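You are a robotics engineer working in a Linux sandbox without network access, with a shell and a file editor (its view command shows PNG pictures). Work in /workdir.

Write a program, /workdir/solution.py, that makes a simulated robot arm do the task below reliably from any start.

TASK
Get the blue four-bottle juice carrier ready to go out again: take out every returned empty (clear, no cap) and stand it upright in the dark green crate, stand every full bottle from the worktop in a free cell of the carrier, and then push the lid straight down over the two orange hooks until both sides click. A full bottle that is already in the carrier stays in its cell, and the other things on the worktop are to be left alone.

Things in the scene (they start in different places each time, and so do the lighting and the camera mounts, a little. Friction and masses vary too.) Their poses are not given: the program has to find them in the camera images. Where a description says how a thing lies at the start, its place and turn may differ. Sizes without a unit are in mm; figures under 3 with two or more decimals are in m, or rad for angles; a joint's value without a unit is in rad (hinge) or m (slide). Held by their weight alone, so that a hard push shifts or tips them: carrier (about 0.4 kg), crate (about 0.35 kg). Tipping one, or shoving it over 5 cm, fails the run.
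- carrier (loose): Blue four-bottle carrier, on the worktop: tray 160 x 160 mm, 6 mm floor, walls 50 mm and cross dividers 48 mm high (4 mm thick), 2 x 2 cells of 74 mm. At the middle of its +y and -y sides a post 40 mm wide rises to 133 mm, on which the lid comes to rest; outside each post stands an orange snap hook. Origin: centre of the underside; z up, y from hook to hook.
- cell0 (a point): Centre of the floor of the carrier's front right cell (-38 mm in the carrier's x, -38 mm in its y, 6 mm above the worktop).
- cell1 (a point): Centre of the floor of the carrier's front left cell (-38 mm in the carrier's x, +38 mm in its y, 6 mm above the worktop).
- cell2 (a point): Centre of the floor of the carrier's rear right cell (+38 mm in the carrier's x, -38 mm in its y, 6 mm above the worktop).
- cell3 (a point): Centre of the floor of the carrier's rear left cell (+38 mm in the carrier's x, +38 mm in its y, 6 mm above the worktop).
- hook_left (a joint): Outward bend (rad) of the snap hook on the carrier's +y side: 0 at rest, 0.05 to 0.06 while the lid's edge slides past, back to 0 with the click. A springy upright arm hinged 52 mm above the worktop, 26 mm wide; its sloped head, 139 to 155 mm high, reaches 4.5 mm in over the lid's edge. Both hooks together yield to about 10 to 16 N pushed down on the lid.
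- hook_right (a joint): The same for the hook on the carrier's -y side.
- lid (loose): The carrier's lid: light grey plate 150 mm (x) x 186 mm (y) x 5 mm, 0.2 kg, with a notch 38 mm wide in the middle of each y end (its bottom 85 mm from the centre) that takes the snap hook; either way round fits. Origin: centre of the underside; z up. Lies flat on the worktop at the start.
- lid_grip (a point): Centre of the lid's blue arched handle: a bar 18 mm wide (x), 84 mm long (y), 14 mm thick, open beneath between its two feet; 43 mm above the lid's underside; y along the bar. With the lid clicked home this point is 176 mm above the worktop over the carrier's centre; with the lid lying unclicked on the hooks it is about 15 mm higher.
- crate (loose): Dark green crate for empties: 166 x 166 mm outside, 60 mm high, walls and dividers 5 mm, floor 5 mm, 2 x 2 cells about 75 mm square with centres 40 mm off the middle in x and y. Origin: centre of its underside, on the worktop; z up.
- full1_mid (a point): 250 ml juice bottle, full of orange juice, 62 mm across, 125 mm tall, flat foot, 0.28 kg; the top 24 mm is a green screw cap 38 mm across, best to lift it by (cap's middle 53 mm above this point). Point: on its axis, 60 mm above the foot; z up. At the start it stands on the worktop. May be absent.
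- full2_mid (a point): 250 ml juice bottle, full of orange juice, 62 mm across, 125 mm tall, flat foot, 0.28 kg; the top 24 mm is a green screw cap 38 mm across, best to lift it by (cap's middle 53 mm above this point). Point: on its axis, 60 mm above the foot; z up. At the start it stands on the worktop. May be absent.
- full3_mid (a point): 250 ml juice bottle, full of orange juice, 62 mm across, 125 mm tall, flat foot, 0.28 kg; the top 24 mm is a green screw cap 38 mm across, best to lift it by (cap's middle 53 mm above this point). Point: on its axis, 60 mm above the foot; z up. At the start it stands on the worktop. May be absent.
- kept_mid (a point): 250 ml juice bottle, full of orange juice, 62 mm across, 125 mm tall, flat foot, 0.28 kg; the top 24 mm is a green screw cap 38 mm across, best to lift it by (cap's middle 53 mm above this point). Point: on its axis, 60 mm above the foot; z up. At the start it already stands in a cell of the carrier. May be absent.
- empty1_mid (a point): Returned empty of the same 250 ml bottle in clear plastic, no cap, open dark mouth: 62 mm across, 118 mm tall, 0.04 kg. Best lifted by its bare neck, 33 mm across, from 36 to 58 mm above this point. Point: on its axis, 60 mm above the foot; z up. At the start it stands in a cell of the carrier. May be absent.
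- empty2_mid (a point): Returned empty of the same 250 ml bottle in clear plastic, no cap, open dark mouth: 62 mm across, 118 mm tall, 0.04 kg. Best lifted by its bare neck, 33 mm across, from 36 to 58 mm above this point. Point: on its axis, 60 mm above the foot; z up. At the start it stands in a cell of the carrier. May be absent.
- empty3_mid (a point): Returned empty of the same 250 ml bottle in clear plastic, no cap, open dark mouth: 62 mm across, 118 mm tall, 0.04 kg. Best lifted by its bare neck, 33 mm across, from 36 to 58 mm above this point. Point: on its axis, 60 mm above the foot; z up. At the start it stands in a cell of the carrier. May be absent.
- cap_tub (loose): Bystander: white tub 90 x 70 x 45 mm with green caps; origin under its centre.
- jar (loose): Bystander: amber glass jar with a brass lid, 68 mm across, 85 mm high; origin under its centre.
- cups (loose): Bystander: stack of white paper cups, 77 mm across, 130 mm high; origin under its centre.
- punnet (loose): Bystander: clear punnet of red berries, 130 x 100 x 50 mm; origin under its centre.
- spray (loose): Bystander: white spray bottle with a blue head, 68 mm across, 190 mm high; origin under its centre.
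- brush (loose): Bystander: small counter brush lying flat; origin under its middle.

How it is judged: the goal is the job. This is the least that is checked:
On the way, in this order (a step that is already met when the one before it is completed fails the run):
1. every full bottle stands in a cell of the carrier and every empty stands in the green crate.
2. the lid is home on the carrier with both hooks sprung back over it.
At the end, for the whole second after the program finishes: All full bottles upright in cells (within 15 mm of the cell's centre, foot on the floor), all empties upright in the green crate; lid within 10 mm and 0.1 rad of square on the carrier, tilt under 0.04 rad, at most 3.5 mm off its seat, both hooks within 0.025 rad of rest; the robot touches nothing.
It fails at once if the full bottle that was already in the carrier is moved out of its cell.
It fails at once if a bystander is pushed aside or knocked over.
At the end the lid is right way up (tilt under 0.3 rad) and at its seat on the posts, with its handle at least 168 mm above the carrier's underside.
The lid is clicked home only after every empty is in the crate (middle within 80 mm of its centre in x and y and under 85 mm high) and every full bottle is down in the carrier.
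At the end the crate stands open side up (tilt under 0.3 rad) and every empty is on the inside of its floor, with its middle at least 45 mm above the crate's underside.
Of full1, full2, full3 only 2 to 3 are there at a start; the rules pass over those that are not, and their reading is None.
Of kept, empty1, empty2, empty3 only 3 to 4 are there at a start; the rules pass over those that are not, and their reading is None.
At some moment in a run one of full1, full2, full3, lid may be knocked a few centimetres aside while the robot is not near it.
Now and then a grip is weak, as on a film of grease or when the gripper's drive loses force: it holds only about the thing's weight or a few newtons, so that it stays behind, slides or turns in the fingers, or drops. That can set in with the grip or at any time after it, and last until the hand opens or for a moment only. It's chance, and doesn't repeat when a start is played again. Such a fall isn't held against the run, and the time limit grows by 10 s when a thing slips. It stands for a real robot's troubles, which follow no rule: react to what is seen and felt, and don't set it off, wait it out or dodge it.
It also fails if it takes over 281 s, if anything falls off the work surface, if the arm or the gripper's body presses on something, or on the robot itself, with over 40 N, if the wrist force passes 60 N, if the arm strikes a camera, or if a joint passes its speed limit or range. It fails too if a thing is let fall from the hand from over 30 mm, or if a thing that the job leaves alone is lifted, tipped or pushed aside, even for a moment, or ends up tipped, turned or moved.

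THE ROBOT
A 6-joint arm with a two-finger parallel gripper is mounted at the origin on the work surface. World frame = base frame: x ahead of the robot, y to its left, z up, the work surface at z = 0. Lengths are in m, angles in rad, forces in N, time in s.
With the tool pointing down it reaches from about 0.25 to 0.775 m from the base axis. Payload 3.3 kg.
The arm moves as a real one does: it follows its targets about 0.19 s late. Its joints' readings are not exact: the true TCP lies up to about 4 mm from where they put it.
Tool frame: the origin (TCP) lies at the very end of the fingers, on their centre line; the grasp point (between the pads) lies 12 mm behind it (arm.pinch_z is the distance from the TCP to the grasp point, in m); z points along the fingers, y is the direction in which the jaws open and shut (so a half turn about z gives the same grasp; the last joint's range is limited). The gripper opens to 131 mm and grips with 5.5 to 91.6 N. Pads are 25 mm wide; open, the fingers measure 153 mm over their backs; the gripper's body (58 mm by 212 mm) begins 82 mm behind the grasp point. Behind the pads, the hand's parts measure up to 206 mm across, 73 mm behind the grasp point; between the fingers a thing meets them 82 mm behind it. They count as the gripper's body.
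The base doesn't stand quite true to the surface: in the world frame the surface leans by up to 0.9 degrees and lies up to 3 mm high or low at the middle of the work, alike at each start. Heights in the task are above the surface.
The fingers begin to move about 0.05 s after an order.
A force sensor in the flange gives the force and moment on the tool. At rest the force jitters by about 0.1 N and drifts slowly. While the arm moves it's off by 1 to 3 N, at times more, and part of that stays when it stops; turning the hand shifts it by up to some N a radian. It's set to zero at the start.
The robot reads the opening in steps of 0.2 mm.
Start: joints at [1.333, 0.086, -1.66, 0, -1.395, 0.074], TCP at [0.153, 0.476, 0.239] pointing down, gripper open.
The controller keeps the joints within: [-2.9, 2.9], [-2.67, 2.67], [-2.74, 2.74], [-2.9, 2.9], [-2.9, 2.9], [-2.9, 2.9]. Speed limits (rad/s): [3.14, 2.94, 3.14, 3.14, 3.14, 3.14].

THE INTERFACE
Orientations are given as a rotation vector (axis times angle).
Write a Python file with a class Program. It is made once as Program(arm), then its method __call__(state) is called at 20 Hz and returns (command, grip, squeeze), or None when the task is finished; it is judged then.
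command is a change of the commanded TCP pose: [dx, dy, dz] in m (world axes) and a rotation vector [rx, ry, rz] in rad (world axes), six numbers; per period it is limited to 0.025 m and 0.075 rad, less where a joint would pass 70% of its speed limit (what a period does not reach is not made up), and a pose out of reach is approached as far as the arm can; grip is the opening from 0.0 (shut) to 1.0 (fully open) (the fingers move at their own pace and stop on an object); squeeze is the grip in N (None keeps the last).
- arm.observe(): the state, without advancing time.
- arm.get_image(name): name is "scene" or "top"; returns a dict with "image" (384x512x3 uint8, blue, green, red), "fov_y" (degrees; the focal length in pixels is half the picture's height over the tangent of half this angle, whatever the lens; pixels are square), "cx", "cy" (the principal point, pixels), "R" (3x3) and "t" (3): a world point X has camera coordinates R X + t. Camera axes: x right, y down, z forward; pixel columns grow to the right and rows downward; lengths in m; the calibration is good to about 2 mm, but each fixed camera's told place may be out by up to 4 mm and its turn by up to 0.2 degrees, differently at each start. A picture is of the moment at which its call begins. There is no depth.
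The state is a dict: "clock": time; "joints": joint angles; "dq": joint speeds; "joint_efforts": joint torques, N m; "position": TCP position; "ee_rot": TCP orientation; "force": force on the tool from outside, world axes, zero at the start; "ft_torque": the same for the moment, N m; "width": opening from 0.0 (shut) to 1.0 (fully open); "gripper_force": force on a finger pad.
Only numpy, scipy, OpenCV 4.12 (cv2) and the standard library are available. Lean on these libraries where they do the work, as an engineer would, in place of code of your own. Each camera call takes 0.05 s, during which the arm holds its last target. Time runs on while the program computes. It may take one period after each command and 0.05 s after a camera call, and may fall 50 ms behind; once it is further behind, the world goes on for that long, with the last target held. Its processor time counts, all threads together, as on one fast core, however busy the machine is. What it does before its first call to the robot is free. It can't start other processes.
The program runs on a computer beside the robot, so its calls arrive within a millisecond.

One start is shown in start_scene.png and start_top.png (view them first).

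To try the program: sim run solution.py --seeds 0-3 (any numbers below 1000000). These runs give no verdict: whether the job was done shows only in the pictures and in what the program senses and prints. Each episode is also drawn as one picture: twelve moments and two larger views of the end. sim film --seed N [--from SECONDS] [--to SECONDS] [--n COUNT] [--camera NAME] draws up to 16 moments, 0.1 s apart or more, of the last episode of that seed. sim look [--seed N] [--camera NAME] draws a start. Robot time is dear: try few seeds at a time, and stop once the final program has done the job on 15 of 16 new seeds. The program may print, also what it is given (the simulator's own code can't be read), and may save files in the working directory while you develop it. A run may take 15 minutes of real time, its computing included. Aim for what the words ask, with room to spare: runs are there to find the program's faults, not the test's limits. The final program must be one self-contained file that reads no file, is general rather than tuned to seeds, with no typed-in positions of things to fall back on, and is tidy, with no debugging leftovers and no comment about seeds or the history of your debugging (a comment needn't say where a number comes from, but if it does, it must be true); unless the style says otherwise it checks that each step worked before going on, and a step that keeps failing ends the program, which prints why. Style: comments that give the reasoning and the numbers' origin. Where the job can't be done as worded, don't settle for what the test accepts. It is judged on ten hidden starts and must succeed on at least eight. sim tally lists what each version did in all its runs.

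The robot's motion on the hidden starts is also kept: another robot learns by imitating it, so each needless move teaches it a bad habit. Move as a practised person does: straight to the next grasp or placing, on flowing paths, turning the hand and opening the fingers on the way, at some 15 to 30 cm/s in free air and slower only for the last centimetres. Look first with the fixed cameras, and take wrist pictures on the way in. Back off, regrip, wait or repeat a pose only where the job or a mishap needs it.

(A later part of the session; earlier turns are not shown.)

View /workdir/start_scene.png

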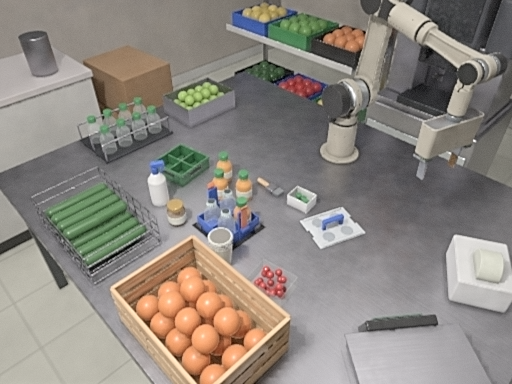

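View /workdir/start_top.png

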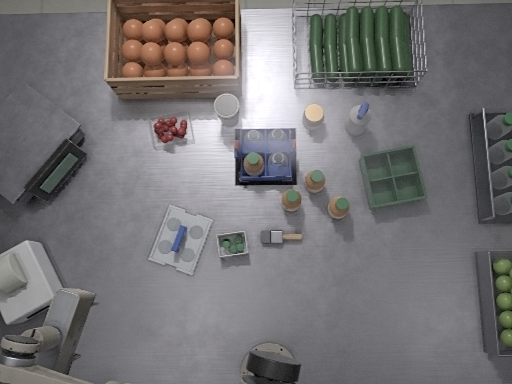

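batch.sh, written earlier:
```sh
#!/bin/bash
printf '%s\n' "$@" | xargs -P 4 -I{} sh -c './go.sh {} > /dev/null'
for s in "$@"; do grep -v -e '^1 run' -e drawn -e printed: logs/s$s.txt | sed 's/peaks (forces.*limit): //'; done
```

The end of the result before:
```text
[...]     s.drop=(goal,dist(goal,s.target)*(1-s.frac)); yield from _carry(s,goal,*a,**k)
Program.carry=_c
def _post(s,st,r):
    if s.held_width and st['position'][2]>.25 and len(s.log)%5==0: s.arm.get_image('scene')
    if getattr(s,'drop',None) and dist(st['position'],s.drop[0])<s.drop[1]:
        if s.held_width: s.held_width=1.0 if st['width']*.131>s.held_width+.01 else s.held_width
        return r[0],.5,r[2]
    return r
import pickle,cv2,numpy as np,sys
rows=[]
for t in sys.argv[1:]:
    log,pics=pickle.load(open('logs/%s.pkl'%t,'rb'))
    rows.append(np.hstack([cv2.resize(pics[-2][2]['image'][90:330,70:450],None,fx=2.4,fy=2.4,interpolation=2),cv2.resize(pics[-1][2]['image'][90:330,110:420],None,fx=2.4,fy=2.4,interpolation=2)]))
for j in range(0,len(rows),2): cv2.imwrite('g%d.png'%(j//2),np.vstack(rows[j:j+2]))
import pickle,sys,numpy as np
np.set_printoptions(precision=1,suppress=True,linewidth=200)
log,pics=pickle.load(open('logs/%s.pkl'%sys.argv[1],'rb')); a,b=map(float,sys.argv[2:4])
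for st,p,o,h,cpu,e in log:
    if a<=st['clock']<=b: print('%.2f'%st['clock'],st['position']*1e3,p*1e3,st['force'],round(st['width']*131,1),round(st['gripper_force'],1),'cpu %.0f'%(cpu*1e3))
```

```bash
cd /workdir && sed -n 1205,1232p solution.py; echo ......; sed -n 1385,1470p solution.py
```

```bash
cd /workdir && ./batch.sh 0 3 6 7
```

```text
        yield from self.reach(bottle, lambda: at(bottle.xy, bottle.floor + BOTTLE_GRIP), axes, BOTTLE_OPENING)
        world.bottles.remove(bottle)
        yield from self.grip(*((0.038, FULL_SQUEEZE) if bottle.full else (0.033, EMPTY_SQUEEZE)))
        spot = tray.cells[cell]
        foot = at(spot, tray.floor + 0.001)
        hold = Hold(foot=BOTTLE_GRIP * UP, axis=-UP)
        slow = [(tray.rim - tray.floor + 0.004, 0.07)]
        poses = [hold.pose(foot, axes) for axes in either_way(self.roomy_axes(bottle, spot))]
        path = self.over(poses, BOTTLE_RADIUS, BOTTLE_GRIP, slow)
        for retry in (True, True, False):
            try:
                yield from self.carry(path, limit=TOUCH_FORCE, tolerance=0.0015)
                break
            except Blocked:
                # One that slid in the fingers meets the floor early, but by less than a cap's height.
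                if self.state["position"][2] < path.points[-1, 2] + 0.024:
                    break
            print(f"{self.state['clock']:.1f} s: the bottle caught on the cell's rim")
            before, hold = hold, (yield from self.inspect(bottle.full, hold))
            if not retry or before.axis @ hold.axis > np.cos(0.04):  # not explained by its turning
                world.bottles.append(Bottle(bottle.full, (yield from self.set_upright(hold, BOTTLE_OPENING))))
                raise Mishap("set it down, to look at the cell and grip it anew")
            goal, axes = hold.pose(foot, aligning(self.axes @ hold.axis, UP) @ self.axes)
            goal = self.hand_eye.to_arm(goal)
            yield from self.follow(self.straight([np.r_[goal[:2], self.target[2]]], axes))
            path = self.straight([goal], axes, slow)
        world.bottles.append(Bottle(bottle.full, spot, tray, cell))
        world.track((yield from self.release(BOTTLE_OPENING)))
......

    # ---- reaching and looking

    def reach(self, thing, grasp, axes, opening):
        """Go to the grasp of a thing with open fingers, watching on the way that it stays put."""
        world, planned = self.world, grasp()
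        self.opening = opening
        loose = thing is world.lid and thing.on_worktop or thing is not world.lid and thing.full
        _, marks = thing.marks

        def watch():
            top = world.first_views[0]
            covered = top.sample(top.mask(arm_solids(self.state["position"], self.axes)), marks).any()
            if loose and covered:
                moved = world.has_left(thing, self.view("scene"))
            else:
                world.track(self.view("top"))
                moved = dist(grasp(), planned) > 0.008
            if moved:
                raise Mishap("the thing to pick up has been moved", grasp())

        path = self.over([(planned, way) for way in either_way(axes)], slow=[(0.02, 0.09)])
        # Pictures make the motion ripple, so they are taken only while they are of use.
        looks = np.arange(0.055, 1.0 if len(self.hand_eye.sightings) < 4 else 0.3 if loose else 0.0, 0.075)
        yield from self.follow(path, aim=lambda: self.hand_eye.to_arm(grasp()), watch=watch, looks=looks, limit=TOUCH_FORCE)

    def clear_view(self, points):
        """Move just far enough for both cameras to see the points."""
        world, yaw = self.world, jaw_yaw(self.axes)
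        height = max(self.here[2], 0.22, world.skyline(self.here[None, :2], 0.05)[0] + 0.02)
        spots = self.here[:2] + np.vstack([ring(radius, 12) for radius in (0.1, 0.18, 0.26, 0.36, 0.5)])
        poses = [(np.r_[xy, height], hand_axes(yaw)) for xy in spots if xy[0] > 0.1 and 0.27 < np.hypot(*xy) < 0.68]
        if self.here[2] > CLUTTER_TOP + HEADROOM and self.axes[2, 2] < -0.999:
            poses.append((self.here, self.axes))

        def cost(pose):
            covered = [view.sample(view.mask(arm_solids(*pose)), points).mean() / 255 for view in world.first_views]
            return dist(pose[0], self.here) + 4 * covered[0] + 2 * covered[1]

        tcp, axes = min(poses, key=cost)
        yield from self.follow(self.over([(tcp, way) for way in either_way(axes)]))
        yield from self.hold(2)
        if np.linalg.norm(self.state["position"] - self.target) > 0.004:  # the controller cut a step short
            self.adopt_pose()

    def look_again(self, site):
        """Take stock, looking further afield while something is lost.  Returns a fallen bottle, if any."""
        world = self.world
        self.held_width = None
        self.opening = max(self.opening, BOTTLE_OPENING)
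        around = site[:2] + np.vstack([ring(radius, 16) for radius in np.linspace(0.02, 0.42, 11)])
        around = np.array([xy for xy in around if in_work_area(xy)])
        points = np.vstack([at(around[dist(around, site) < 0.07], z) for z in (0.05, 0.14)])
        for attempt in range(4):
            yield from self.clear_view(points)
            views = top, scene = self.view("top"), self.view("scene")
            self.last_top = top
            world.survey(top, scene)
            lost = world.missing()
            if not lost and world.lid:
                return None
            if lost and attempt:
                stray = find_stray(views, world.first_views, lost[0], world.accounted_for(top))
                if stray and (yield from self.at_rest(stray, top)):
                    if stray.axis[2] < 0.95 or stray.middle[2] > BOTTLE_MIDDLE + 0.015:
                        return stray
                    xy = None if stray.full else find_mouth(top, stray.middle[:2], 0.0)
                    world.bottles.append(Bottle(stray.full, stray.middle[:2] if xy is None else xy))
                    if not world.missing() and world.lid:
                        return None
            points = at(around, 0.05)
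            covered = top.sample(top.hidden, points) > 0
            points = points[covered] if attempt and covered.any() else points[dist(points, site) < 0.25]
        raise GiveUp("cannot find a dropped bottle" if world.missing() else "cannot find the lid right way up")

    def at_rest(self, stray, before):
        """Whether a fallen bottle, which may still be rolling, is where it was found."""
        yield from self.hold(1)
        then, now = (bottle_scores(view, self.world.first_views[0], stray.middle[None], stray.axis, stray.full)[0]
                     for view in (before, self.view("top")))
        return now > 0.8 * then
```

```text
seed 0: ran (38.57 s, 0.37 s of it while the program computed)
  {'wrist_N': 29.61, 'joint_speed': 0.35}
    done: the bottles are exchanged and the lid is seen to be home
    lid [0.  0.1] h 132.6 tilt 0.017 yaw -0.001 stock {True: 3, False: 2} eye [ 4.9  1.7 -2.7  2.4] 17
seed 3: ran (41.18 s, 0.28 s of it while the program computed)
  {'wrist_N': 26.62, 'joint_speed': 0.24}
    done: the bottles are exchanged and the lid is seen to be home
    lid [ 0.1 -1.2] h 131.8 tilt 0.025 yaw 0.006 stock {True: 4, False: 2} eye [ 2.3 -1.8 -0.5  3.5] 24
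seed 6: ran (48.58 s, 2.27 s of it while the program computed)
  {'wrist_N': 26.64, 'joint_speed': 0.31}
    20.6 s: the thing to pick up has been moved
    done: the bottles are exchanged and the lid is seen to be home
    lid [ 1.9 -0.8] h 133.5 tilt 0.036 yaw -0.018 stock {True: 4, False: 2} eye [ 0.8 -1.3  1.4  2.5] 31
seed 7: ran (52.78 s, 0.33 s of it while the program computed)
  {'wrist_N': 28.18, 'joint_speed': 0.23}
    32.8 s: a full bottle is not where it should be
    36.8 s: the grip has gone weak
    44.7 s: the grip has gone weak
    done: the bottles are exchanged and the lid is seen to be home
    lid [ 0.8 -0.4] h 132.5 tilt 0.040 yaw 0.006 stock {True: 3, False: 3} eye [-0.7 -0.4  0.7  1.2] 20
```

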